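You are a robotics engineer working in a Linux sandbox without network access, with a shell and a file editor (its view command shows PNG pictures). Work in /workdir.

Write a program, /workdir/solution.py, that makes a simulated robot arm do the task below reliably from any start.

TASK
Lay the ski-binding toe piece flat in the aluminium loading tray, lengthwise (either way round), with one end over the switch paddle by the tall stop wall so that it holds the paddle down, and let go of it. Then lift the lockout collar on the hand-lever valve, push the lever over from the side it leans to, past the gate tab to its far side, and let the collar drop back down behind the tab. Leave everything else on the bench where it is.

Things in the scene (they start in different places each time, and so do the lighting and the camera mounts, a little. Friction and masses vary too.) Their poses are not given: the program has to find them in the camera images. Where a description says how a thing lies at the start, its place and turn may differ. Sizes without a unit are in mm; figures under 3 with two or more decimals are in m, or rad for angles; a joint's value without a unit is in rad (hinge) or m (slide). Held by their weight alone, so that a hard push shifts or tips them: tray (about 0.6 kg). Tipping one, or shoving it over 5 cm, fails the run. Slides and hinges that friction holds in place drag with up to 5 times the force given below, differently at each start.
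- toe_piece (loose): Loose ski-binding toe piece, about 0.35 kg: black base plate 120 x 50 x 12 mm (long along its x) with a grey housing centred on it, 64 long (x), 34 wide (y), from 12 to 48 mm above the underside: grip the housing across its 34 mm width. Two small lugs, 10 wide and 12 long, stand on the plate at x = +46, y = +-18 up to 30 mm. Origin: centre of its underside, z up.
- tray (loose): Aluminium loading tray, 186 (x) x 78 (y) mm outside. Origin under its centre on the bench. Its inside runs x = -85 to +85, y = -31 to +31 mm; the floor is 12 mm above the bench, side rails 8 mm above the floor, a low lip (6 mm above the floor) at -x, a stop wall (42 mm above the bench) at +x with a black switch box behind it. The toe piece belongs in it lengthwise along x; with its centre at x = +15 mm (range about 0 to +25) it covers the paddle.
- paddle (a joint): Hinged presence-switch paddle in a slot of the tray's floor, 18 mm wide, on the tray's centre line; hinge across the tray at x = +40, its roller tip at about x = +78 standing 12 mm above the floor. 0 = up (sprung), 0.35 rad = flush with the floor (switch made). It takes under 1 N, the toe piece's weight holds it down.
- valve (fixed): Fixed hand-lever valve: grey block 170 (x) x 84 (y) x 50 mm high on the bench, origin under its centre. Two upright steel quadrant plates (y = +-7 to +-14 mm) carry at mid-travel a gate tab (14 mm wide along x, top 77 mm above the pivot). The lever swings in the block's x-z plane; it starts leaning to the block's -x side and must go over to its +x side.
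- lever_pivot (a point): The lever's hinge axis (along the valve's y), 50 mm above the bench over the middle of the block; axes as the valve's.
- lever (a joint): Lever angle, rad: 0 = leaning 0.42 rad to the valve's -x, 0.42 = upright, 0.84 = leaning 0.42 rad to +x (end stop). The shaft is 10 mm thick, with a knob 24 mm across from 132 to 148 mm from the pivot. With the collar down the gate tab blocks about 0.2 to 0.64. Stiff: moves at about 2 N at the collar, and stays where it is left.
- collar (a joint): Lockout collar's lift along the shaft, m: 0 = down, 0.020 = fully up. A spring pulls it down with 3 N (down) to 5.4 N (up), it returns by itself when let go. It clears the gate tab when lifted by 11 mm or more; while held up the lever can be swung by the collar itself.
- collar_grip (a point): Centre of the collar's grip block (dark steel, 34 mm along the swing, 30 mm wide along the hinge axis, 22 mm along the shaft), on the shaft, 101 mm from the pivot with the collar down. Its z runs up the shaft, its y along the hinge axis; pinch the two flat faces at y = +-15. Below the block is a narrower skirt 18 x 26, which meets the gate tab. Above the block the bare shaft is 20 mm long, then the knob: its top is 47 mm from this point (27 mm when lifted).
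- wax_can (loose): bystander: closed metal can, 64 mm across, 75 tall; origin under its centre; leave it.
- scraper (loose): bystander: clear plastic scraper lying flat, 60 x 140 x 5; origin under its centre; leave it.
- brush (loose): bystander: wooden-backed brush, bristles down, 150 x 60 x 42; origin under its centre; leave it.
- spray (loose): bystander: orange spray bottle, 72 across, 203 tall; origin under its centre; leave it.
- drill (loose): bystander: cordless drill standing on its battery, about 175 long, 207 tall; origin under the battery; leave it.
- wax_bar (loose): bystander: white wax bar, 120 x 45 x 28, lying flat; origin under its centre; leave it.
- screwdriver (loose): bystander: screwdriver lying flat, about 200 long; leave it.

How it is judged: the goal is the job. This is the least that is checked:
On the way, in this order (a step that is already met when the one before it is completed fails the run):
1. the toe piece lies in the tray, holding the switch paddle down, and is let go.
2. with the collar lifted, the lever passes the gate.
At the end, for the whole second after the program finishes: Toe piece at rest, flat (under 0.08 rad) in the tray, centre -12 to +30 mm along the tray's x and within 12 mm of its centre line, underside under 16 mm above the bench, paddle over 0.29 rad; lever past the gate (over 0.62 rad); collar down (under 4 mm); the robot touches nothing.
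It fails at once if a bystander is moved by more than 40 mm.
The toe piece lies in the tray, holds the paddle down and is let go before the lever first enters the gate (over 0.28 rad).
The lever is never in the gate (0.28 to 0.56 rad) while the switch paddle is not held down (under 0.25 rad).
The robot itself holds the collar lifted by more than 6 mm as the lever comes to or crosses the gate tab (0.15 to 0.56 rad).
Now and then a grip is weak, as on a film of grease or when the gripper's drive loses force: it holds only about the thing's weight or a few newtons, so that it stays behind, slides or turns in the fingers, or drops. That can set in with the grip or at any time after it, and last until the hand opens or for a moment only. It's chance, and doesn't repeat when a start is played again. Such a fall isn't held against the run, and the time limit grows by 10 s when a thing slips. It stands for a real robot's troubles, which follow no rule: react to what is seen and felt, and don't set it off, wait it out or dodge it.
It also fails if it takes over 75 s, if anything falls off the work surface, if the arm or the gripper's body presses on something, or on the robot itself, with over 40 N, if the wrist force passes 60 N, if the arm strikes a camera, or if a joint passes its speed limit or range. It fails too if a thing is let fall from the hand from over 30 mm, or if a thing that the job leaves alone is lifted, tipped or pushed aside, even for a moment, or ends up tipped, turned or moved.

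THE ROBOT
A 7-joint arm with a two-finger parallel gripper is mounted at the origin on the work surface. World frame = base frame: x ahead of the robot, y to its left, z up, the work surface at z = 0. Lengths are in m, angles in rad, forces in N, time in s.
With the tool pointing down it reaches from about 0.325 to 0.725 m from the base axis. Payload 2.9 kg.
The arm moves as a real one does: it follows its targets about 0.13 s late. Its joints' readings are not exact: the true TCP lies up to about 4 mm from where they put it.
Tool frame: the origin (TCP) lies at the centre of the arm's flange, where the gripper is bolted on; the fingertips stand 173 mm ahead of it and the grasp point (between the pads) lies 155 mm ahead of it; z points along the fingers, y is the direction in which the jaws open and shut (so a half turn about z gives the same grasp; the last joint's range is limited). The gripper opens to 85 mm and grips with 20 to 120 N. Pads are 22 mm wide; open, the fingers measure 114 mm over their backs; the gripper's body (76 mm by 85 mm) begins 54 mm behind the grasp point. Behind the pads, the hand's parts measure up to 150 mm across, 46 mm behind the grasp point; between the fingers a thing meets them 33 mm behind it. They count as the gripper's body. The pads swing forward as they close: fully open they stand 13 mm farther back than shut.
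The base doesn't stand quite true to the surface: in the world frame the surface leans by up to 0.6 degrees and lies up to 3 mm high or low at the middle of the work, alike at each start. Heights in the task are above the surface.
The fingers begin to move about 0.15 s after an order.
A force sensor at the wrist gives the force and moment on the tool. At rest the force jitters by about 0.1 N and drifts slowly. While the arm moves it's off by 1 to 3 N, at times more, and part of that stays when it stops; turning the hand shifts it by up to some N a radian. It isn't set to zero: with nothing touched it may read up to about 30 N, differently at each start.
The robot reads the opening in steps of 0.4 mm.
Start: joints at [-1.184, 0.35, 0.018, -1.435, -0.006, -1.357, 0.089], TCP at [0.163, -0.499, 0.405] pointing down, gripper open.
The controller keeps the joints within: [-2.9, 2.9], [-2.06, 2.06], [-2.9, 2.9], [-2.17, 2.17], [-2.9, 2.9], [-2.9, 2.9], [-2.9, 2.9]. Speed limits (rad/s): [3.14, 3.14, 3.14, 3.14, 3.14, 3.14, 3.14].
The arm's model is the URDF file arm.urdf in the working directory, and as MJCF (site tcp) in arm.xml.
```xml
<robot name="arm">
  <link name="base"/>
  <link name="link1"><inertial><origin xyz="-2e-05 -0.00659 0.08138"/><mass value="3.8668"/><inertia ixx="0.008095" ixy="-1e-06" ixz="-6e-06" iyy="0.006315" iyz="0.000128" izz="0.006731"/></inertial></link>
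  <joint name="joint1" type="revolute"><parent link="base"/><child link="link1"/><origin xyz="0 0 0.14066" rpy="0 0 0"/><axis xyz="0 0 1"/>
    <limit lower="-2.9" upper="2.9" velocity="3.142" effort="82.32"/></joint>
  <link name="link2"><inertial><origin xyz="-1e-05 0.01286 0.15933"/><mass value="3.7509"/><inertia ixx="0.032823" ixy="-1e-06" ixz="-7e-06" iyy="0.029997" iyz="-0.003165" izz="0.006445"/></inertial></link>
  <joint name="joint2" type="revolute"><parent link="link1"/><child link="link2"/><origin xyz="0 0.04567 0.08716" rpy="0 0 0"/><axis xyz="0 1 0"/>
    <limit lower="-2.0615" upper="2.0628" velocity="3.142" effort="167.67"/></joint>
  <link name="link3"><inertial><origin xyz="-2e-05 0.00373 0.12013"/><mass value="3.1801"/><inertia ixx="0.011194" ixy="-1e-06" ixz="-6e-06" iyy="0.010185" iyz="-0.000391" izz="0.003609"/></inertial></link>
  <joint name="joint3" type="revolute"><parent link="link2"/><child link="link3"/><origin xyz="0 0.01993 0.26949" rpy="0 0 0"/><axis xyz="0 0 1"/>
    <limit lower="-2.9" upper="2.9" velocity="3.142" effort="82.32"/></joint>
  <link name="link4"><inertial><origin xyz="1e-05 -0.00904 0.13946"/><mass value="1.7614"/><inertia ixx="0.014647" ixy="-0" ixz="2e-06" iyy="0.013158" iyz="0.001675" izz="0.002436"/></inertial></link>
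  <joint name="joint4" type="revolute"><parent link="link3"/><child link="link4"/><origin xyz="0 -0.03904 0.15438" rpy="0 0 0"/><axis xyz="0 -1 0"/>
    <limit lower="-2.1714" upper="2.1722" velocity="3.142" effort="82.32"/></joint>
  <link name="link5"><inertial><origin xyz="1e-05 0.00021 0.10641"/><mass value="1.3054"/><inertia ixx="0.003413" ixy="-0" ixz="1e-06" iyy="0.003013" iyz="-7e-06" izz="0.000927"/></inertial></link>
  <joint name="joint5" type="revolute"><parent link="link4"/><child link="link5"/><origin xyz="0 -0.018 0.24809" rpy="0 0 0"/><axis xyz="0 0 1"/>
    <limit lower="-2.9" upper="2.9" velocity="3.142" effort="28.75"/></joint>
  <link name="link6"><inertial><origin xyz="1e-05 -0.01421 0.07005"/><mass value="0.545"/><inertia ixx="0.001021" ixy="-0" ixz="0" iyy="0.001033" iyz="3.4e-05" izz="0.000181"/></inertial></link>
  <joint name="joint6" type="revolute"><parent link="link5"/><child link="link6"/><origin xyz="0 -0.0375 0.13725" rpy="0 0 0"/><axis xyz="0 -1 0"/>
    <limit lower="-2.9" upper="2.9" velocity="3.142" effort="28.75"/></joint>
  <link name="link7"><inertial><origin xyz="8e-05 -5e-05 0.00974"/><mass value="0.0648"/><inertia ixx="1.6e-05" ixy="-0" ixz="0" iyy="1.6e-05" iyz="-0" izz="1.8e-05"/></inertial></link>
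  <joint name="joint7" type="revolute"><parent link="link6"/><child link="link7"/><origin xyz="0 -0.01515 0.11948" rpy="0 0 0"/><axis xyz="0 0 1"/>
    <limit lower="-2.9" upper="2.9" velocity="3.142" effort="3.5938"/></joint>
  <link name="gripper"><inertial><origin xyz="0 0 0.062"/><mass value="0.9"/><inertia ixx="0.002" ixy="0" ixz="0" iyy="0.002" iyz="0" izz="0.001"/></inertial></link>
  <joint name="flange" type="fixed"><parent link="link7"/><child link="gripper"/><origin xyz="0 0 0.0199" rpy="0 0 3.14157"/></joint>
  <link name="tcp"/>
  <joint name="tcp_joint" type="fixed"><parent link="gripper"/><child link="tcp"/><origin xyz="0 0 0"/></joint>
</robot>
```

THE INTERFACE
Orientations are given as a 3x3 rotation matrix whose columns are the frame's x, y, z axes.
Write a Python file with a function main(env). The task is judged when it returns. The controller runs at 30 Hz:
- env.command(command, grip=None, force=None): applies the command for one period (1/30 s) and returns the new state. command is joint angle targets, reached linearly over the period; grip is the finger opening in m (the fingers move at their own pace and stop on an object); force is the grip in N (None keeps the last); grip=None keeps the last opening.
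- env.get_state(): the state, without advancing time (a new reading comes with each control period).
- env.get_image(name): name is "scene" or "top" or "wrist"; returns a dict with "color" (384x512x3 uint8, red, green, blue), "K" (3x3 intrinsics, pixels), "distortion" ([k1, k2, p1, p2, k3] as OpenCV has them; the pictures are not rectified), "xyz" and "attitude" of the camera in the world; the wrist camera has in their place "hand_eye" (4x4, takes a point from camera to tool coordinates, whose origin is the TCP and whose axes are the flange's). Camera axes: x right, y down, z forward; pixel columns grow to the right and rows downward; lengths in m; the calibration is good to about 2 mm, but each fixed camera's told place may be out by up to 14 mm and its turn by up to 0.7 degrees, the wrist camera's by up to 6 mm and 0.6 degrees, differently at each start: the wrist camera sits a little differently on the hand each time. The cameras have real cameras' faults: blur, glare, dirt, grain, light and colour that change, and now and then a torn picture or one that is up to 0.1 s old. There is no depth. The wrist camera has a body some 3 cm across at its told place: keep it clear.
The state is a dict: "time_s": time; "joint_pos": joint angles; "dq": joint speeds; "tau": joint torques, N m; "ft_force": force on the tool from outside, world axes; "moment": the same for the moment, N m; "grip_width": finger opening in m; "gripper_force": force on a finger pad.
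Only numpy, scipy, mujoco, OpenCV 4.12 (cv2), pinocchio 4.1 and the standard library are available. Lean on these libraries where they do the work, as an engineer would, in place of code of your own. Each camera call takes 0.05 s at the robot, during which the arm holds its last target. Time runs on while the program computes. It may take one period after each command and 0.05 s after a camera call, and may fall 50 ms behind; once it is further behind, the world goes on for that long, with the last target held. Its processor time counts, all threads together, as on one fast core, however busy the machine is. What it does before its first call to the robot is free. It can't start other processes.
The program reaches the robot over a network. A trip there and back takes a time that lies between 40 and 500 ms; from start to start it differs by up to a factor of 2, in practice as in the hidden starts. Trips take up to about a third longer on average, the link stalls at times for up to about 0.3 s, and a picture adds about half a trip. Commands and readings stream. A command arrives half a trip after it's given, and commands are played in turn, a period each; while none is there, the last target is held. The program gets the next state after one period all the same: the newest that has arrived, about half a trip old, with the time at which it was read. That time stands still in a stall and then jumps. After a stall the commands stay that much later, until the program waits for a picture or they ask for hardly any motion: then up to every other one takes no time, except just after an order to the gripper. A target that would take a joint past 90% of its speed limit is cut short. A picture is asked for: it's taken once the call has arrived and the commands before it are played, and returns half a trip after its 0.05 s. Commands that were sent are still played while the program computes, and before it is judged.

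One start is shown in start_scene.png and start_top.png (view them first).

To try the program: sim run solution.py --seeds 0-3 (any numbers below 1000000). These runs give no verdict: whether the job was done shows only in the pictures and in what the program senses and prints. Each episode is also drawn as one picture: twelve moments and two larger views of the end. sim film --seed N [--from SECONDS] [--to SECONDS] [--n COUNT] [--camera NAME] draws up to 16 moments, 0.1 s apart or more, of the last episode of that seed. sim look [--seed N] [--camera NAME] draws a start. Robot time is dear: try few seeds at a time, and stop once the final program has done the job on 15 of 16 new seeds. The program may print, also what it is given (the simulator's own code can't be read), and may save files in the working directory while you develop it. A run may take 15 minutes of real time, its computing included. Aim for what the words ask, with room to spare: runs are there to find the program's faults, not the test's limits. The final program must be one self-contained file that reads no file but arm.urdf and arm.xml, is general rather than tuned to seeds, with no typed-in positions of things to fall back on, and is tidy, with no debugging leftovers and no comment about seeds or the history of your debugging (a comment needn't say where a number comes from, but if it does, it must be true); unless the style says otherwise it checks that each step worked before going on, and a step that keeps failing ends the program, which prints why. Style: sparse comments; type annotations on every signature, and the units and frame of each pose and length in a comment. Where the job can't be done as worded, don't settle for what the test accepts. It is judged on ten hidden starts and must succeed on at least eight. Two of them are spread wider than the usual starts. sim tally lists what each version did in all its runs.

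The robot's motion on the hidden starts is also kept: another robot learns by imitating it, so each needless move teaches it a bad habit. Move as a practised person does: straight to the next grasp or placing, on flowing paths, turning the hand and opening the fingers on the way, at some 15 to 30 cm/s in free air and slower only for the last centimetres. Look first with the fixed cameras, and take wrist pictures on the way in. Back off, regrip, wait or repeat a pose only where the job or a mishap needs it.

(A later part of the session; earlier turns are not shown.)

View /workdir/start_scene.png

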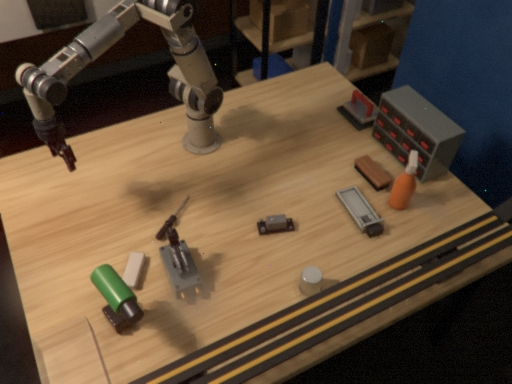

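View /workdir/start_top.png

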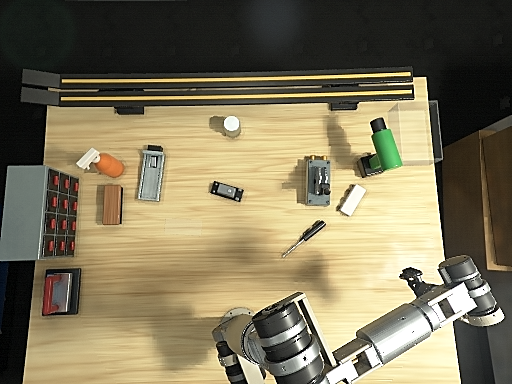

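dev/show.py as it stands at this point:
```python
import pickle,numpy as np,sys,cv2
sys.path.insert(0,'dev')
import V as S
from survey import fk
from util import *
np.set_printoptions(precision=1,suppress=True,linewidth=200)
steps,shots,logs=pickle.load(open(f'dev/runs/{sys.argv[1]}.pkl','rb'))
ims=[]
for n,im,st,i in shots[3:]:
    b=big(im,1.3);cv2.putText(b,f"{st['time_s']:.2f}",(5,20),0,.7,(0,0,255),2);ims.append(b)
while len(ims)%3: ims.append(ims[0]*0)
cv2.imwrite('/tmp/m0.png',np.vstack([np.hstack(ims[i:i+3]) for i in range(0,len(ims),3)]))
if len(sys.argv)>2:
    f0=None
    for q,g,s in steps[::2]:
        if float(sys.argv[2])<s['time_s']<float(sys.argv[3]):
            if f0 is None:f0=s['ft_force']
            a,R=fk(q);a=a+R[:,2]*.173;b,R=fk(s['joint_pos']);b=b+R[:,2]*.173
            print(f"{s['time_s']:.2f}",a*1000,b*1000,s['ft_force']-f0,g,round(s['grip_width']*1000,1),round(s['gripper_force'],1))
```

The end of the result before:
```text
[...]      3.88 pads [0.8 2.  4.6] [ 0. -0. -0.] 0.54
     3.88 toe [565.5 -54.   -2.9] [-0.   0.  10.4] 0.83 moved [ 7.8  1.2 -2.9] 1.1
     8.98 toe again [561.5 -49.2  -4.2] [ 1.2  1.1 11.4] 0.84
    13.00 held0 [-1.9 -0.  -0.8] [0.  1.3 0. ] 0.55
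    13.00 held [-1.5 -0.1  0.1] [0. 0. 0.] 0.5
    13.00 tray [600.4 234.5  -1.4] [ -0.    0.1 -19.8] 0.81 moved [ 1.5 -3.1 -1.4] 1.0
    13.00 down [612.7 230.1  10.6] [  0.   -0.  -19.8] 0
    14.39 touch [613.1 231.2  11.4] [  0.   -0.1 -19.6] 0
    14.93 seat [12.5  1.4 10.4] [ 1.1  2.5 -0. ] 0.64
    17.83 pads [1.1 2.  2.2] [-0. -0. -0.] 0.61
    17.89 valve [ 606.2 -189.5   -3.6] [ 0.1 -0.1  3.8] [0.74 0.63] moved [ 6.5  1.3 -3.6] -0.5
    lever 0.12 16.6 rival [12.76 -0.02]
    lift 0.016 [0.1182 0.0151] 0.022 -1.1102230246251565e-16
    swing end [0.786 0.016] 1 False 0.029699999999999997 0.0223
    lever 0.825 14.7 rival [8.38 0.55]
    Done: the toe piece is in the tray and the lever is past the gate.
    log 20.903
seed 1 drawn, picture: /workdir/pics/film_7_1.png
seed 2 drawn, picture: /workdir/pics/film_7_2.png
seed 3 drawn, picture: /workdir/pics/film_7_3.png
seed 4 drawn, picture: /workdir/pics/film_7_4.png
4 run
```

```bash
cd /workdir; python dev/show.py 20.903 4.9 8; cp /tmp/m0.png /tmp/m1.png; python dev/show.py 8.398 13.9 17.5;  cp /tmp/m0.png /tmp/m2.png; python dev/show.py 0.704
```

View /tmp/m1.png

View /tmp/m2.png

View /tmp/m0.png

```text
4.91 [565.5 -54.   31.6] [566.1 -55.2 112.4] [0. 0. 0.] None 60.2 0.0
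4.97 [565.5 -54.   25.9] [566.5 -55.1  94.3] [-0.4  0.1 -0. ] None 60.2 0.0
5.05 [565.5 -54.   21.9] [566.6 -55.1  75.5] [ 0.1  0.9 -0.7] None 60.2 0.0
5.11 [565.5 -54.   19.6] [566.5 -55.1  62.7] [-0.2  0.3 -0.8] None 60.2 0.0
5.18 [565.5 -54.   18.5] [566.5 -55.1  49.3] [ 0.   0.1 -0.3] None 60.2 0.0
5.23 [565.5 -54.   18.2] [566.5 -55.1  42. ] [ 0.2 -0.2 -0.8] None 60.2 0.0
5.32 [565.5 -54.   18.2] [566.4 -55.1  32.4] [ 0.  -0.1  0.2] None 60.2 0.0
5.38 [565.5 -54.   18.2] [566.2 -54.8  27.3] [-0.7  0.4  0.1] 0.0 60.2 0.0
5.44 [565.5 -54.   18.2] [566.  -54.5  23.2] [-0.5  0.1 -0. ] 0.0 60.2 0.0
5.52 [565.5 -54.   18.2] [565.9 -54.3  20.5] [ 0.1  0.1 -0.1] 0.0 60.2 0.0
5.58 [565.5 -54.   18.2] [565.9 -54.1  19.4] [0.  0.  0.1] 0.0 60.2 0.0
5.65 [565.5 -54.   18.2] [565.9 -54.   18.8] [0.  0.1 0.1] 0.0 60.2 0.0
5.72 [565.5 -54.   18.2] [565.9 -53.9  18.6] [-0.1 -0.   0.4] 0.0 58.6 0.0
5.78 [565.5 -54.   18.2] [565.8 -53.9  18.5] [-0.1  0.1  0.2] 0.0 49.1 0.0
5.84 [565.5 -54.   18.2] [565.8 -53.8  18.4] [-0.1  0.1  0.2] 0.0 40.4 0.0
5.91 [565.5 -54.   18.2] [566.4 -54.2  18.8] [-0.3  0.  -1.8] 0.0 33.3 52.4
5.97 [565.5 -54.   18.2] [566.6 -54.3  18.7] [-0.  -0.1  1. ] 0.0 33.3 52.8
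6.05 [565.5 -54.   18.3] [566.6 -54.3  18.7] [0.7 0.1 4.2] None 33.3 53.3
6.12 [565.5 -54.   19. ] [566.6 -54.3  18.6] [-0.   0.1  2.7] None 33.3 53.1
6.17 [565.5 -54.   21.7] [566.6 -54.3  18.5] [-0.3  0.   0.8] None 33.7 19.7
6.24 [565.5 -54.   27.8] [566.6 -54.3  18.5] [ 0.1 -0.1  1. ] None 33.7 14.2
6.32 [565.5 -53.9  38.4] [566.6 -54.3  18.4] [ 0.1 -0.1  1.4] None 33.7 13.7
6.38 [565.6 -53.3  52.9] [566.6 -54.3  18.4] [ 0.2 -0.1  1.4] None 33.7 13.7
6.44 [565.8 -51.1  69.5] [565.7 -54.2  18.4] [ 1.5 -0.1  0.1] None 33.7 13.6
6.52 [566.2 -45.7  85.6] [561.4 -54.2  20.7] [ 0.1  0.2 -2.4] None 33.7 12.5
6.58 [566.9 -36.1  98.7] [560.1 -54.4  28.3] [-0.6  0.4 -2.3] None 33.7 9.7
6.63 [567.9 -22.4 107.6] [560.8 -54.2  39.8] [-0.  -0.7 -1.1] None 33.7 6.4
6.64 [569.1  -5.7 112.4] [561.  -54.1  41.7] [ 0.  -0.9 -0.7] None 33.7 6.0
6.77 [570.4  10.7 114.7] [563.  -49.7  71.2] [-0.3 -0.5 -0.3] None 18.2 0.0
6.85 [571.1  21.1 116.2] [564.4 -40.5  88.7] [-0.3 -0.6  0.6] None 4.8 0.0
6.92 [571.5  25.6 116.8] [565.6 -28.4  98.9] [ 0.1 -0.1  1.6] None 0.0 0.0
6.98 [571.5  25.6 116.8] [566.9 -13.1 105.2] [ 1.3 -0.1  1.2] 0.06 0.0 0.0
7.04 [571.5  25.6 116.8] [567.8   1.  108.4] [ 0.  -0.   0.7] 0.06 0.0 0.0
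7.11 [571.5  25.6 116.8] [568.4  16.6 110.5] [-0.3  0.1 -0.3] 0.06 0.0 0.0
7.17 [571.5  25.6 116.8] [569.   25.8 111.5] [-0.   3.   0.3] 0.06 0.0 0.0
7.25 [571.5  25.6 116.8] [569.2  26.5 112.5] [-0.1 -0.3  0.2] 0.06 1.6 0.0
7.32 [571.5  25.6 116.8] [569.7  26.7 113.4] [ 0.  -0.   0.6] 0.06 10.7 0.0
7.38 [571.5  25.6 116.8] [570.2  26.8 114.4] [-0.2 -0.1  0.2] 0.06 19.4 0.0
7.45 [571.5  25.6 116.8] [570.6  26.8 115.2] [-0.4  0.   0.2] 0.06 30.9 0.0
7.51 [571.5  25.6 116.8] [570.8  26.5 115.7] [-0.3  0.   0.2] 0.06 39.6 0.0
7.58 [571.5  25.6 116.8] [571.1  25.9 116.1] [-0.5  0.   0.1] 0.06 50.7 0.0
7.65 [571.5  25.6 117.1] [571.2  25.4 116.4] [-0.3  0.2  0.2] None 59.4 0.0
7.72 [571.5  25.6 119.2] [571.3  24.8 116.6] [-0.3  0.   0.2] None 59.8 0.0
7.77 [571.5  25.6 124.9] [571.4  24.3 116.6] [-0.2 -0.1  0.2] None 60.2 0.0
7.83 [571.4  25.  134.8] [571.3  23.6 116.9] [ 0.1 -0.1 -0.2] None 60.2 0.0
7.91 [571.   22.1 146.9] [571.2  22.6 118.7] [-0.1  0.6 -0.4] None 60.2 0.0
7.97 [570.2  15.2 157.7] [571.   21.5 123.2] [-0.5  0.4 -1.2] None 60.2 0.0
13.95 [ 557.9 -297.3  143.8] [ 559.2 -297.4  161.3] [0. 0. 0.] 0.052 51.9 0.0
14.03 [ 557.9 -297.3  141.1] [ 558.8 -297.3  153.1] [-0.6  0.4 -0.1] 0.052 51.9 0.0
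14.08 [ 557.9 -297.3  139.6] [ 558.6 -297.1  148.2] [-0.5  0.3 -0.1] 0.052 51.9 0.0
14.16 [ 557.9 -297.3  139. ] [ 558.4 -297.1  143.8] [-0.2  0.2  0. ] 0.052 51.9 0.0
14.22 [ 557.9 -297.3  138.9] [ 558.4 -297.   141.6] [ 0.2  0.1 -0.1] 0.052 51.9 0.0
14.28 [ 557.9 -297.3  138.9] [ 558.3 -297.1  140.2] [ 0.4  0.  -0.2] 0.0 51.9 0.0
14.36 [ 557.9 -297.3  138.9] [ 558.3 -297.   139.5] [ 0.2  0.  -0. ] 0.0 51.9 0.0
14.42 [ 557.9 -297.3  138.9] [ 558.3 -297.   139.3] [ 0.2 -0.1  0.1] 0.0 51.9 0.0
14.49 [ 557.9 -297.3  138.9] [ 558.3 -297.   139.2] [0.4 0.  0. ] 0.0 49.5 0.0
14.55 [ 557.9 -297.3  138.9] [ 558.2 -297.   139.2] [ 0.2 -0.1 -0.1] 0.0 41.2 0.0
14.62 [ 557.9 -297.3  138.9] [ 557.8 -298.3  139.4] [-0.2 -3.6 -0.5] 0.0 30.1 1.0
14.68 [ 557.9 -297.3  138.9] [ 557.8 -298.3  139.4] [ 0.  -0.5  3.4] 0.0 29.7 28.8
14.75 [ 557.8 -297.2  139.3] [ 557.8 -298.3  139.4] [ 0.4 -0.   1.6] None 29.7 28.7
14.82 [ 557.3 -297.   141.3] [ 557.8 -298.3  139.4] [-0.2 -1.1  2.1] None 29.7 28.6
14.88 [ 556.2 -296.6  145.4] [ 557.8 -298.3  139.4] [-0.3 -1.6  2. ] None 29.7 28.6
14.93 [ 554.9 -296.1  150.4] [ 557.8 -298.3  139.4] [ 0.4 -0.2  2.1] None 29.7 28.7
14.93 [ 553.7 -295.6  155.2] [ 557.8 -298.3  139.4] [ 0.4 -0.2  2.1] None 29.7 28.7
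14.93 [ 552.9 -295.2  158.4] [ 557.8 -298.3  139.4] [ 0.4 -0.2  2.1] None 29.7 28.7
14.93 [ 552.6 -295.1  159.5] [ 557.8 -298.3  139.4] [ 0.4 -0.2  2.1] None 29.7 28.7
15.21 [ 552.6 -295.1  159.6] [ 557.  -297.9  141.6] [ 7.1 -5.5 -2.1] None 29.7 28.1
15.28 [ 552.6 -295.1  159.6] [ 556.6 -297.8  142.3] [ 7.9 -5.9 -2.9] None 29.7 28.1
15.36 [ 552.6 -295.1  159.6] [ 555.4 -297.3  145.5] [ 8.5 -5.8 -2.4] None 29.7 28.0
15.42 [ 552.3 -295.   160.5] [ 554.5 -296.9  148.5] [ 8.2 -5.3 -2.9] None 29.7 28.0
15.49 [ 552.2 -295.   161.2] [ 553.8 -296.6  151.2] [ 8.  -5.6 -3.1] None 29.7 28.0
15.55 [ 552.  -294.9  161.6] [ 553.6 -296.5  152. ] [ 8.2 -5.7 -3.5] None 29.7 28.0
15.62 [ 552.  -294.9  161.9] [ 553.4 -296.4  152.4] [ 8.3 -5.8 -3.4] None 29.7 28.0
15.92 [ 552.  -294.9  162.2] [ 552.8 -296.2  154.6] [ 8.3 -5.9 -3.6] None 29.7 27.9
15.98 [ 552.8 -295.2  162.5] [ 552.8 -296.2  154.7] [ 8.4 -6.1 -3.5] None 29.7 27.9
16.05 [ 555.7 -296.4  163.3] [ 552.8 -296.2  154.8] [ 8.1 -5.9 -3.9] None 29.7 27.9
16.12 [ 560.7 -298.4  164.3] [ 552.6 -296.1  155.5] [ 5.9 -4.9 -4.9] None 29.7 27.8
16.18 [ 566.6 -300.7  165.2] [ 552.3 -296.   157.8] [ 0.3 -2.2 -6.3] None 29.7 27.5
16.26 [ 572.6 -303.1  165.5] [ 553.  -296.3  159. ] [-3.5  0.5 -8.9] None 29.7 27.1
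16.32 [ 578.6 -305.5  165.4] [ 555.6 -297.4  159.6] [-7.3  2.7 -7.7] None 29.7 27.2
16.39 [ 584.6 -307.9  165.1] [ 561.3 -299.7  160. ] [-7.2  3.5 -7.1] None 29.7 27.1
16.45 [ 590.6 -310.3  164.4] [ 566.5 -301.8  160.3] [-7.   4.2 -6.9] None 29.7 27.0
16.52 [ 596.5 -312.6  163.6] [ 572.4 -304.2  160.2] [-7.6  3.8 -6.5] None 29.7 26.9
16.59 [ 602.3 -314.9  162.4] [ 579.2 -306.9  159.8] [-7.7  4.3 -5.7] None 29.7 26.8
16.66 [ 608.1 -317.3  161. ] [ 585.1 -309.3  159.2] [-7.9  3.9 -5.1] None 29.7 26.8
16.72 [ 613.8 -319.5  159.4] [ 590.1 -311.3  158.4] [-7.7  3.4 -4.6] None 29.7 26.8
16.79 [ 619.5 -321.8  157.4] [ 596.4 -313.9  157.4] [-8.1  4.2 -4.4] None 29.7 26.8
16.85 [ 625.1 -324.   155.2] [ 601.4 -315.9  156.3] [-8.2  4.1 -4.3] None 29.7 26.8
16.91 [ 630.2 -326.1  153. ] [ 606.4 -317.9  154.9] [-8.7  4.5 -3.3] None 29.7 26.9
16.98 [ 633.7 -327.5  151.2] [ 612.1 -320.2  153.1] [-8.5  4.  -2.7] None 29.7 26.9
17.06 [ 635.2 -328.1  150.5] [ 618.9 -323.   150.5] [-8.4  3.9 -1.9] None 29.7 27.1
17.12 [ 635.5 -328.2  150.5] [ 622.8 -324.5  148.7] [-8.   3.4 -2. ] None 29.7 27.2
17.19 [ 631.8 -327.2  149.7] [ 625.9 -325.8  147.1] [-7.9  3.6 -1.9] None 29.7 27.3
17.26 [ 624.4 -325.2  147.9] [ 627.2 -326.3  146.5] [-8.3  3.4 -1.6] None 29.7 27.3
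17.31 [ 624.4 -325.2  147.9] [ 627.2 -326.4  146.4] [-5.3  2.5 -0.6] 0.052 29.7 27.1
17.38 [ 624.4 -325.2  147.9] [ 625.5 -325.6  142.5] [ 0.  -2.1 -6.2] 0.052 29.7 26.9
17.45 [ 624.4 -325.2  147.9] [ 624.7 -325.2  141.2] [ 1.3 -2.9 -6. ] 0.052 29.7 26.9
```

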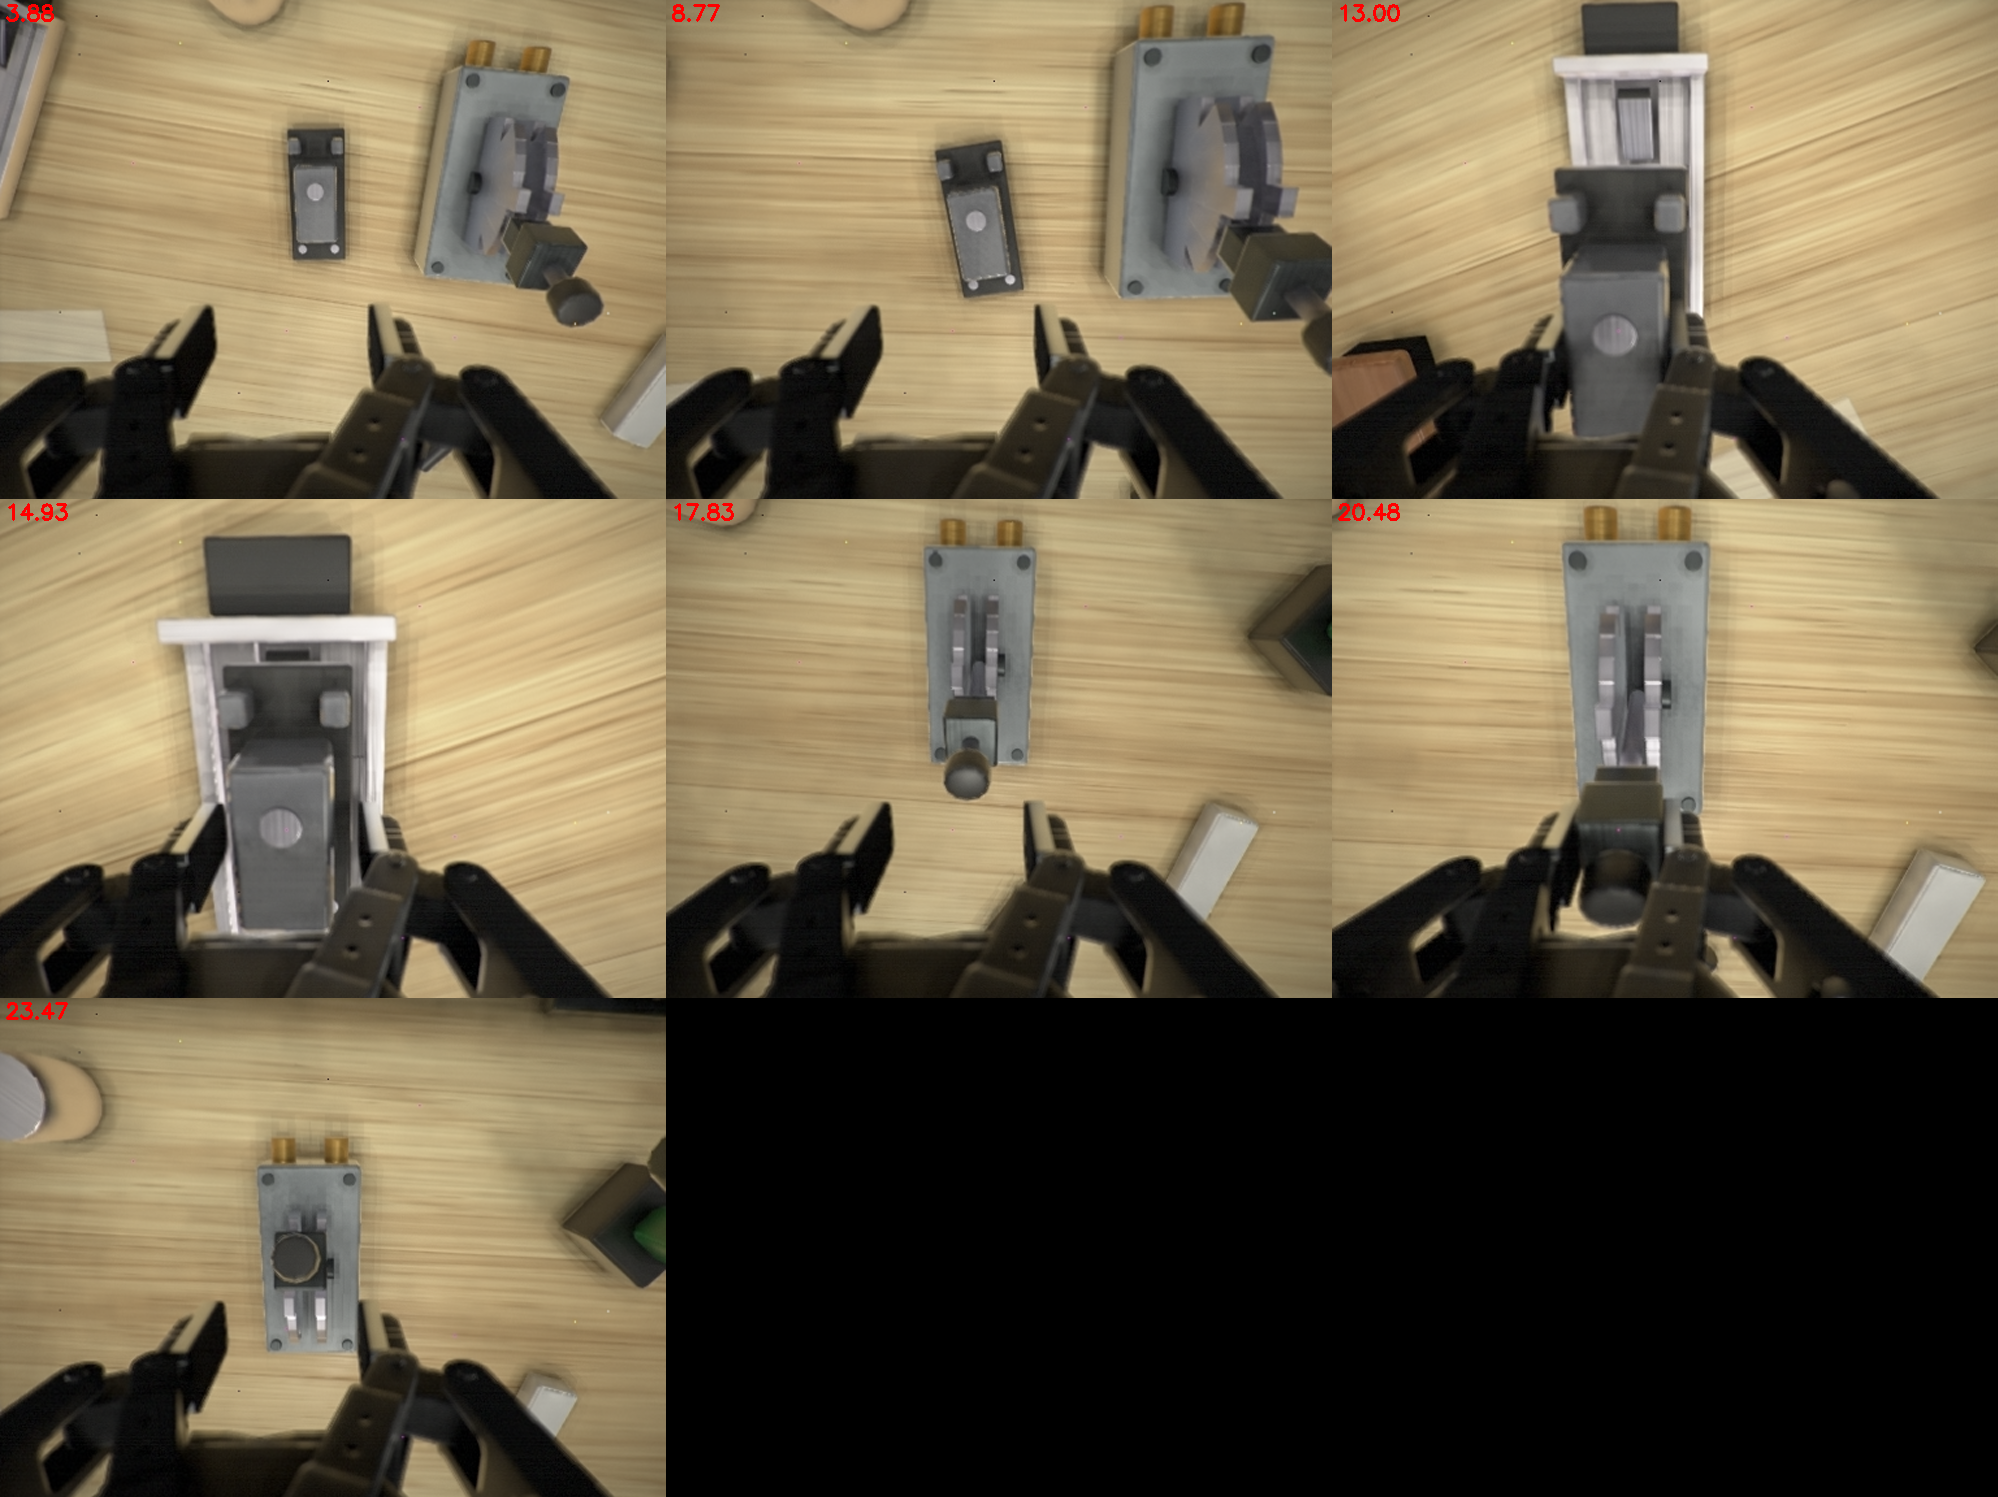

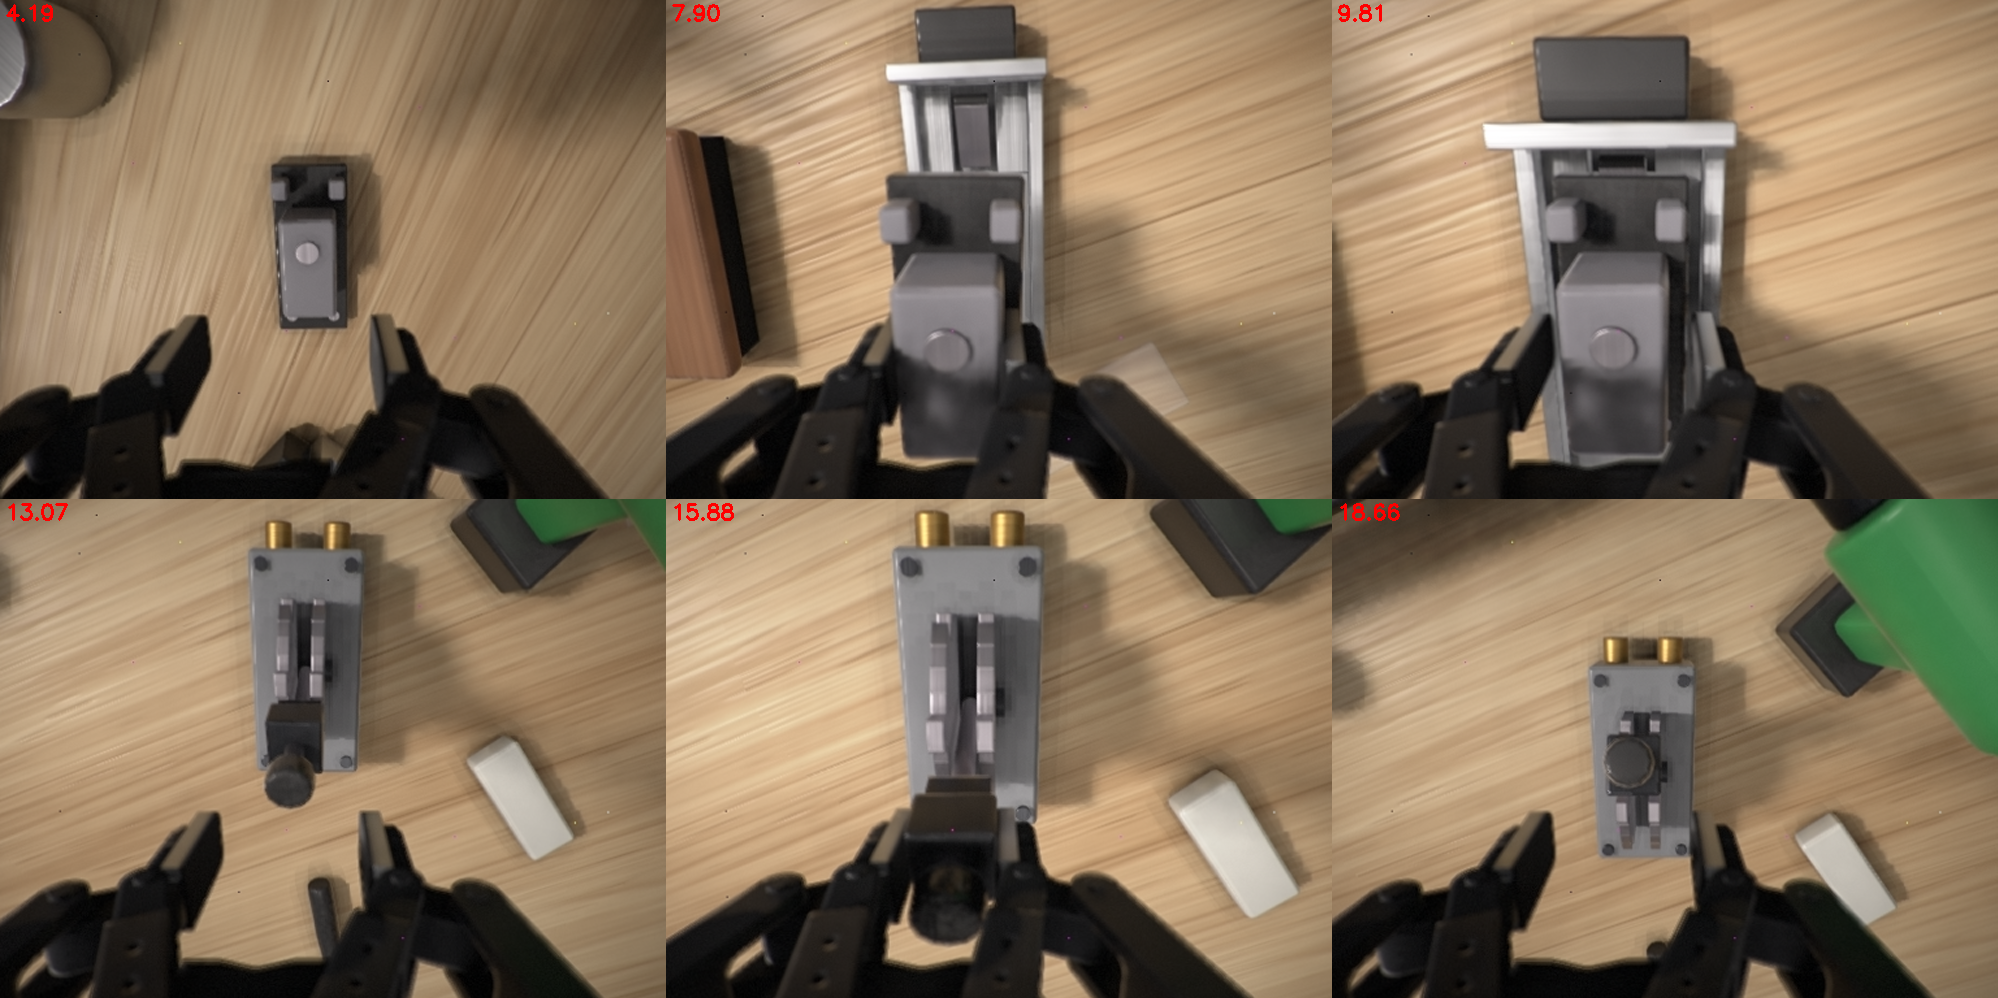

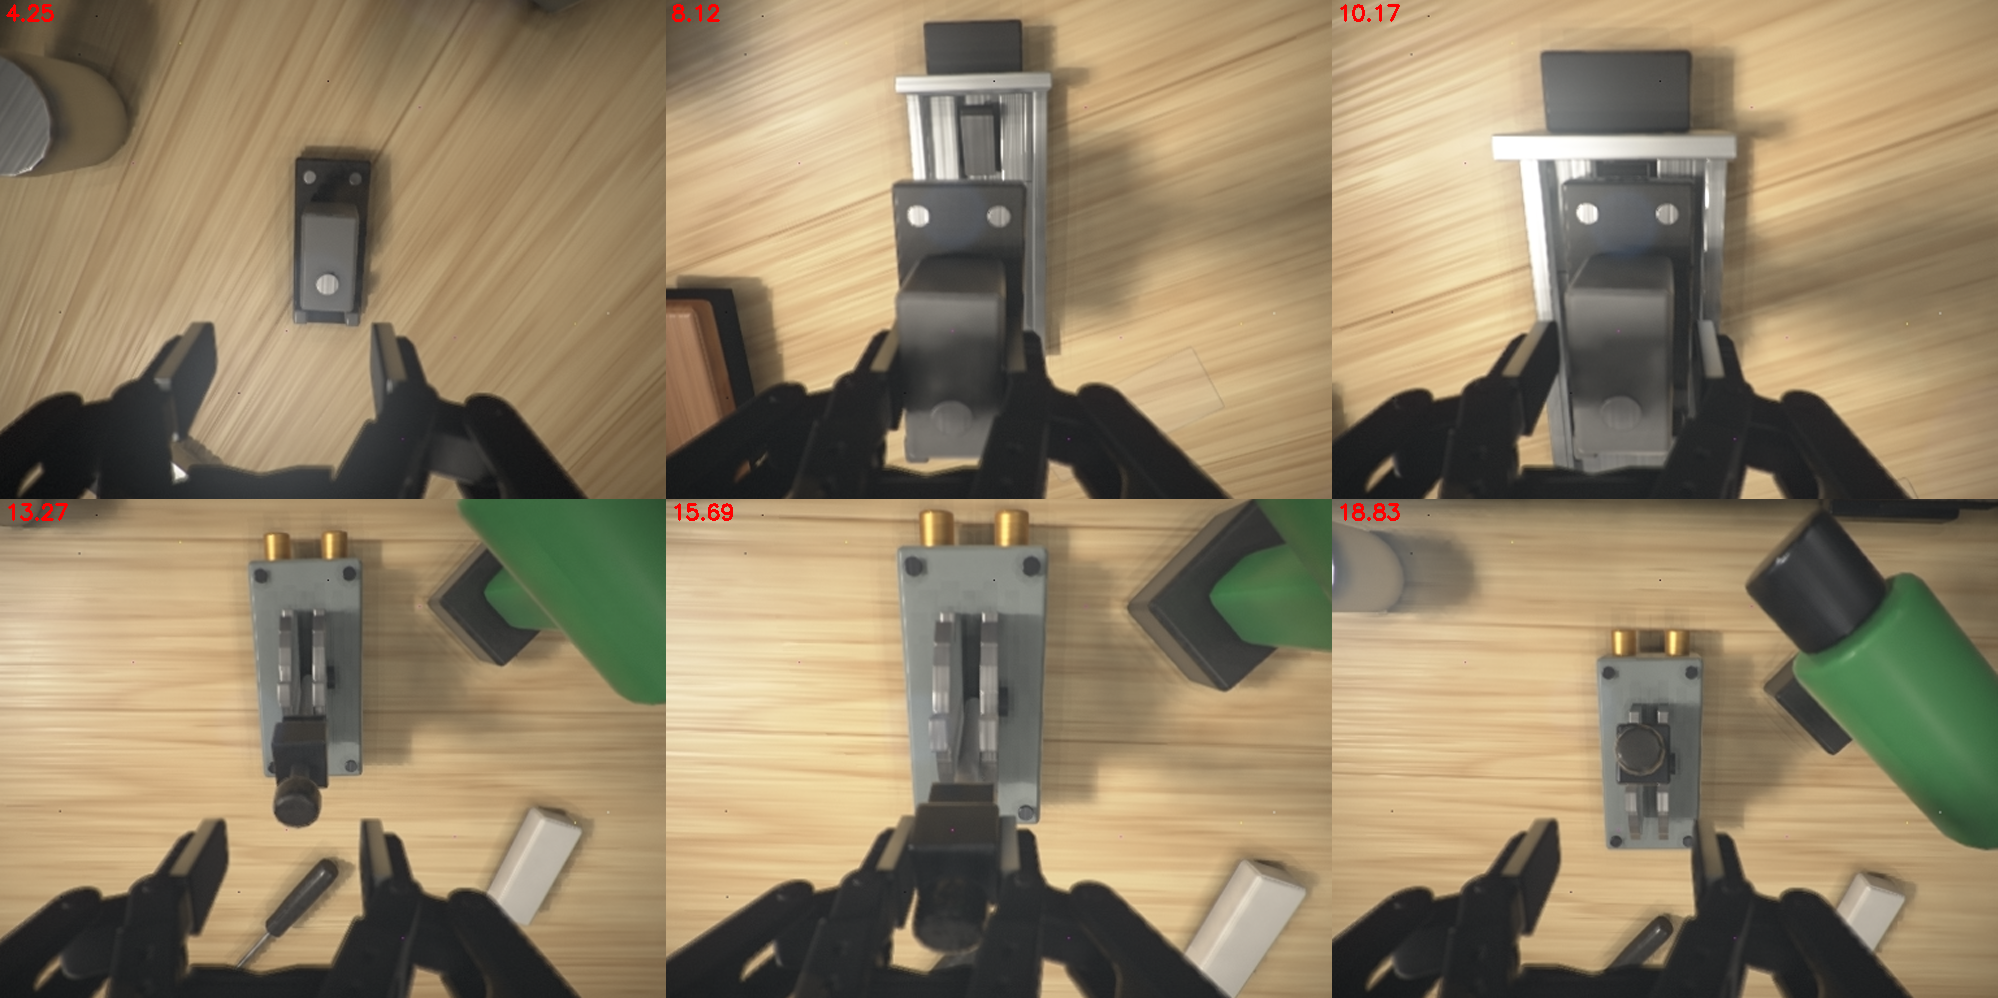

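```bash
cd /workdir; python dev/show.py 2.794 10 11; echo; python dev/show.py 2.794 15.3 19.3; echo;python dev/show.py 8.398 8.8 9.8; echo; python dev/show.py 20.903 13.8 14.9
```

```text
10.07 [ 627.  -234.4   37.9] [ 630.4 -231.3   48.6] [0. 0. 0.] None 33.3 52.0
10.13 [ 627.  -234.4   36. ] [ 628.9 -233.8   44.7] [-0.3 -0.1  0.9] None 33.3 52.0
10.18 [ 627.  -234.4   34.3] [ 628.2 -235.3   43.1] [-0.1  0.2  1.3] None 33.3 52.0
10.27 [ 627.  -234.4   33. ] [ 626.9 -237.7   40. ] [-0.6 -1.3  1.4] None 33.3 51.9
10.31 [ 627.  -234.4   32.2] [ 627.  -237.1   38.6] [ 0.1 -0.3  1.2] None 33.3 52.0
10.40 [ 627.  -234.4   31.9] [ 626.9 -236.4   35.8] [-0.1 -0.1  1.1] None 33.3 52.0
10.47 [ 627.  -234.4   31.8] [ 626.7 -236.4   34.2] [-0.2 -0.1  1.3] None 33.3 52.0
10.53 [ 627.  -234.4   31.8] [ 626.5 -236.5   33.2] [-0.3 -0.1  1.3] None 33.3 52.0
10.60 [ 627.  -234.4   31.8] [ 626.3 -236.7   32.5] [-0.3  0.3  4.1] None 33.3 52.5
10.65 [ 627.  -234.4   31.8] [ 626.5 -236.9   32.5] [-0.5 -0.6  2.9] 0.052 33.3 52.2
10.73 [ 627.  -234.4   31.8] [ 626.6 -236.6   32.5] [-0.7 -0.7  3. ] 0.052 33.3 52.2
10.80 [ 627.  -234.4   31.8] [ 626.7 -236.2   32.5] [-0.7 -0.7  3.5] 0.052 33.3 52.3
10.87 [ 627.  -234.4   31.8] [ 626.8 -235.9   32.5] [-0.1 -0.5  2.4] 0.052 33.7 19.2
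10.93 [ 627.  -234.4   31.8] [ 626.9 -235.4   32.5] [-0.3 -0.3  4.5] 0.052 42.8 0.0

15.35 [595.5 226.7 137.6] [595.5 226.7 139.6] [0. 0. 0.] 0.0 51.9 0.0
15.42 [595.5 226.7 137.6] [595.5 226.8 138.5] [-0.   0.1  0.2] 0.0 51.9 0.0
15.46 [595.5 226.7 137.6] [595.5 226.8 138.1] [-0.2  0.1  0.1] 0.0 51.9 0.0
15.53 [595.5 226.7 137.6] [595.5 226.9 137.9] [-0.2  0.2  0.1] 0.0 51.9 0.0
15.62 [595.5 226.7 137.6] [595.5 227.  137.8] [-0.2  0.1  0. ] 0.0 45.9 0.0
15.68 [595.5 226.7 137.6] [595.5 227.  137.7] [-0.3  0.1  0.1] 0.0 37.6 0.0
15.75 [595.5 226.7 137.6] [595.4 226.8 137.9] [-2.5 -0.3 -1. ] 0.0 29.7 27.0
15.82 [595.5 226.7 137.6] [595.4 226.8 137.8] [-2.1 -1.2  1.9] 0.0 29.7 27.4
15.88 [595.4 226.8 137.9] [595.4 226.8 137.8] [-2.5 -0.9  3. ] None 29.7 27.5
15.94 [594.9 227.  139.9] [595.4 226.8 137.8] [-2.6 -0.5  3.5] None 29.7 27.6
16.02 [593.8 227.5 144. ] [595.4 226.8 137.8] [-2.5 -0.5  2.8] None 29.7 27.6
16.08 [592.5 228.1 149.1] [595.4 226.8 137.8] [-2.6 -0.7  3. ] None 29.7 27.6
16.14 [591.2 228.7 153.8] [595.4 226.8 137.8] [-2.4 -1.1  2.7] None 29.7 27.6
16.22 [590.4 229.1 157. ] [595.3 226.8 137.8] [ 0.3 -1.1  1.5] None 29.7 27.4
16.28 [590.1 229.3 158.1] [595.1 226.8 138.3] [ 7.1  0.3 -3.7] None 29.7 26.8
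16.35 [590.1 229.3 158.2] [593.9 227.4 142.2] [ 6.6  0.  -3.1] None 29.7 26.7
16.42 [590.1 229.3 158.2] [592.8 227.9 146.4] [ 6.4  0.3 -3.4] None 29.7 26.7
16.48 [590.1 229.3 158.2] [592.1 228.3 149.1] [ 6.3  0.2 -3.8] None 29.7 26.6
16.55 [589.9 229.3 158.7] [591.7 228.4 150.3] [ 6.6  0.5 -4. ] None 29.7 26.6
16.62 [589.8 229.4 159. ] [591.6 228.5 150.7] [ 7.   0.7 -3.9] None 29.7 26.6
16.68 [589.7 229.4 159.4] [591.6 228.5 150.8] [ 6.9  0.6 -4.1] None 29.7 26.6
16.75 [589.6 229.5 159.7] [591.5 228.5 151.1] [ 6.9  0.7 -3.9] None 29.7 26.6
16.82 [589.6 229.5 160. ] [591.4 228.6 151.4] [ 6.9  0.6 -4.1] None 29.7 26.6
17.09 [589.8 229.4 160.3] [591.1 228.7 152.5] [ 7.   0.5 -4.3] None 29.7 26.6
17.17 [591.5 228.6 160.9] [591.1 228.7 152.5] [ 6.9  0.4 -4.3] None 29.7 26.6
17.23 [595.4 226.8 162.1] [591.1 228.7 152.6] [ 6.9  0.6 -4.3] None 29.7 26.6
17.30 [600.9 224.3 163.3] [591.  228.8 153. ] [ 5.7  0.5 -5.1] None 29.7 26.5
17.37 [606.7 221.7 164.2] [590.7 229.  154.7] [ 1.9  0.5 -7.1] None 29.7 26.4
17.43 [612.6 219.  164.6] [590.5 229.3 157.5] [  0.7  -3.6 -23.4] None 29.3 23.6
17.50 [618.4 216.3 164.5] [592.2 228.6 157.9] [ -4.4  -3.1 -18. ] None 29.7 24.7
17.52 [624.3 213.6 164. ] [593.  228.2 158.2] [ -6.7  -2.8 -16.1] None 29.7 25.0
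17.63 [630.1 211.  163.3] [604.1 223.1 160.7] [ -7.1  -1.1 -12.6] None 29.7 24.9
17.70 [635.8 208.3 162.1] [609.5 220.6 161.5] [ -6.6   0.4 -11.7] None 29.7 24.8
17.77 [641.5 205.7 160.7] [613.5 219.  161.8] [-9.7 -2.7 -8. ] None 29.7 25.1
17.83 [647.1 203.2 158.9] [618.8 216.6 162. ] [-9.6 -2.3 -5.8] None 29.7 25.3
17.89 [652.6 200.7 156.9] [624.1 214.2 161.7] [-9.1 -1.9 -5.2] None 29.7 25.2
17.96 [657.9 198.2 154.5] [629.7 211.7 160.7] [-9.8 -2.2 -5.5] None 29.7 25.2
18.03 [663.1 195.8 152. ] [636.1 208.8 159.1] [-10.1  -2.2  -4.7] None 29.7 25.3
18.10 [667.7 193.7 149.5] [641.6 206.4 157.4] [-9.9 -2.7 -4.1] None 29.7 25.3
18.16 [670.6 192.4 147.8] [646.4 204.2 155.7] [-10.6  -2.8  -3.6] None 29.7 25.4
18.22 [671.7 191.9 147.1] [651.1 202.  153.7] [-10.5  -2.9  -2.8] None 29.7 25.4
18.30 [671.8 191.9 147. ] [657.6 199.1 150.8] [-10.   -1.8  -2.9] None 29.7 25.5
18.36 [671.8 191.9 147. ] [661.5 197.2 149. ] [-9.5 -1.2 -2.6] None 29.7 25.6
18.43 [664.9 195.4 148.3] [664.6 195.8 147.4] [-9.2 -0.9 -2.4] None 29.7 25.7
18.50 [661.5 197.2 149. ] [665.6 195.4 146.8] [-10.   -1.4  -2. ] 0.052 29.7 25.7
18.57 [661.5 197.2 149. ] [665.7 195.3 146.8] [-8.  -1.7 -1.8] 0.052 29.7 25.6
18.63 [661.5 197.2 149. ] [664.9 195.5 145.3] [-0.4  0.6 -5.9] 0.052 29.7 25.3
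18.69 [661.5 197.2 149. ] [664.4 195.6 145.3] [ 0.6  0.4 -6.2] 0.052 29.7 25.2
18.77 [661.5 197.2 149. ] [664.1 195.4 146.9] [-0.6  0.9  0.1] 0.052 35.2 0.0
18.81 [661.5 197.2 149. ] [664.  195.2 148.4] [-0.1  0.   0.6] 0.052 41.6 0.0
18.88 [661.5 197.2 149.2] [663.4 195.8 149.2] [-0.4  0.1  0.4] None 51.1 0.0
18.97 [661.5 197.2 150.7] [662.6 196.2 149.2] [-0.2  0.   0. ] None 51.9 0.0
19.03 [661.5 197.2 154.8] [662.3 196.5 149.1] [-0.4 -0.1  0.1] None 51.9 0.0
19.10 [661.5 197.2 162.3] [662.2 196.8 149.3] [-0.1  0.2 -0.1] None 51.9 0.0
19.17 [661.4 197.2 173. ] [662.1 197.1 149.8] [-0.1 -0.1 -0. ] None 51.9 0.0
19.23 [661.4 197.2 185.7] [660.1 196.6 151.3] [ 0.1 -0.2 -1.1] None 51.9 0.0
19.27 [661.4 197.2 198.7] [659.1 196.3 154.3] [ 0.2  0.  -1.3] None 51.9 0.0

8.87 [456.3 241.9  36.7] [455.2 243.5  43.6] [0. 0. 0.] None 33.3 52.6
8.93 [456.3 241.9  34.8] [455.2 244.   40.9] [ 0.5 -0.   0.9] None 33.3 52.6
9.00 [456.3 241.9  33.1] [455.5 243.8  38.8] [ 0.9 -0.2  1. ] None 33.3 52.6
9.07 [456.3 241.9  31.8] [455.8 243.5  36.7] [0.6 0.5 1.1] None 33.3 52.6
9.13 [456.3 241.9  31.1] [455.9 243.2  34.8] [0.5 0.2 0.8] None 33.3 52.6
9.20 [456.3 241.9  30.8] [456.  242.8  33.2] [0.4 0.1 1.1] None 33.3 52.6
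9.27 [456.3 241.9  30.7] [456.1 242.5  32. ] [0.1 0.2 1.2] None 33.3 52.6
9.33 [456.3 241.9  30.7] [456.2 242.2  31.3] [0.2 0.1 1.2] None 33.3 52.6
9.40 [456.3 241.9  30.7] [456.3 242.1  31. ] [0.1 0.1 1.3] 0.052 33.3 52.6
9.47 [456.3 241.9  30.7] [456.4 241.9  30.9] [0.2 0.2 1.3] 0.052 33.3 52.6
9.54 [456.3 241.9  30.7] [456.4 241.9  30.8] [0.2 0.2 1.2] 0.052 33.3 52.6
9.61 [456.3 241.9  30.7] [456.4 241.7  30.9] [ 0.  -0.   4.4] 0.052 35.6 0.0
9.67 [456.3 241.9  30.7] [456.5 241.7  31. ] [0.7 0.3 4.9] 0.052 44.0 0.0

13.84 [614.1 229.8  38.9] [616.8 227.9  57.1] [0. 0. 0.] None 33.3 56.9
13.88 [614.1 229.8  36.8] [617.6 229.6  52.9] [ 1.  1. -1.] None 33.3 56.9
13.97 [614.1 229.8  34.8] [615.7 231.   44.9] [-1.4  1.1  0.1] None 33.3 56.9
14.04 [614.1 229.8  32.9] [615.1 231.7  41.3] [-0.9  1.3  0.2] None 33.3 56.9
14.10 [614.1 229.8  31.1] [614.8 231.7  39. ] [-0.8  1.   0.1] None 33.3 56.9
14.18 [614.1 229.8  29.8] [614.7 231.3  36.4] [-0.6  0.8  0.4] None 33.3 56.9
14.24 [614.1 229.8  28.9] [614.6 231.   34.2] [-0.9  0.7  0.3] None 33.3 56.9
14.30 [614.1 229.8  28.6] [614.4 230.7  32.6] [-2.4  1.6  4.2] None 33.3 57.8
14.37 [614.3 230.4  31.2] [614.4 230.7  32.4] [-2.3  1.5  8.8] None 33.3 58.2
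14.42 [614.4 230.7  32.6] [614.7 231.   32.2] [-2.2  0.2 10.5] 0.052 33.3 58.4
14.49 [614.4 230.7  32.6] [614.6 231.   32.2] [-3.5  0.5 11.9] 0.052 33.3 58.7
14.57 [614.4 230.7  32.6] [614.6 231.   32.2] [-3.   0.3 12.2] 0.052 33.3 58.7
14.62 [614.4 230.7  32.6] [614.6 231.   32.2] [-2.   0.7 11.4] 0.052 33.3 58.6
14.70 [614.4 230.7  32.6] [614.2 231.2  31.3] [-1.8  1.9  1.6] 0.052 38.0 0.0
```

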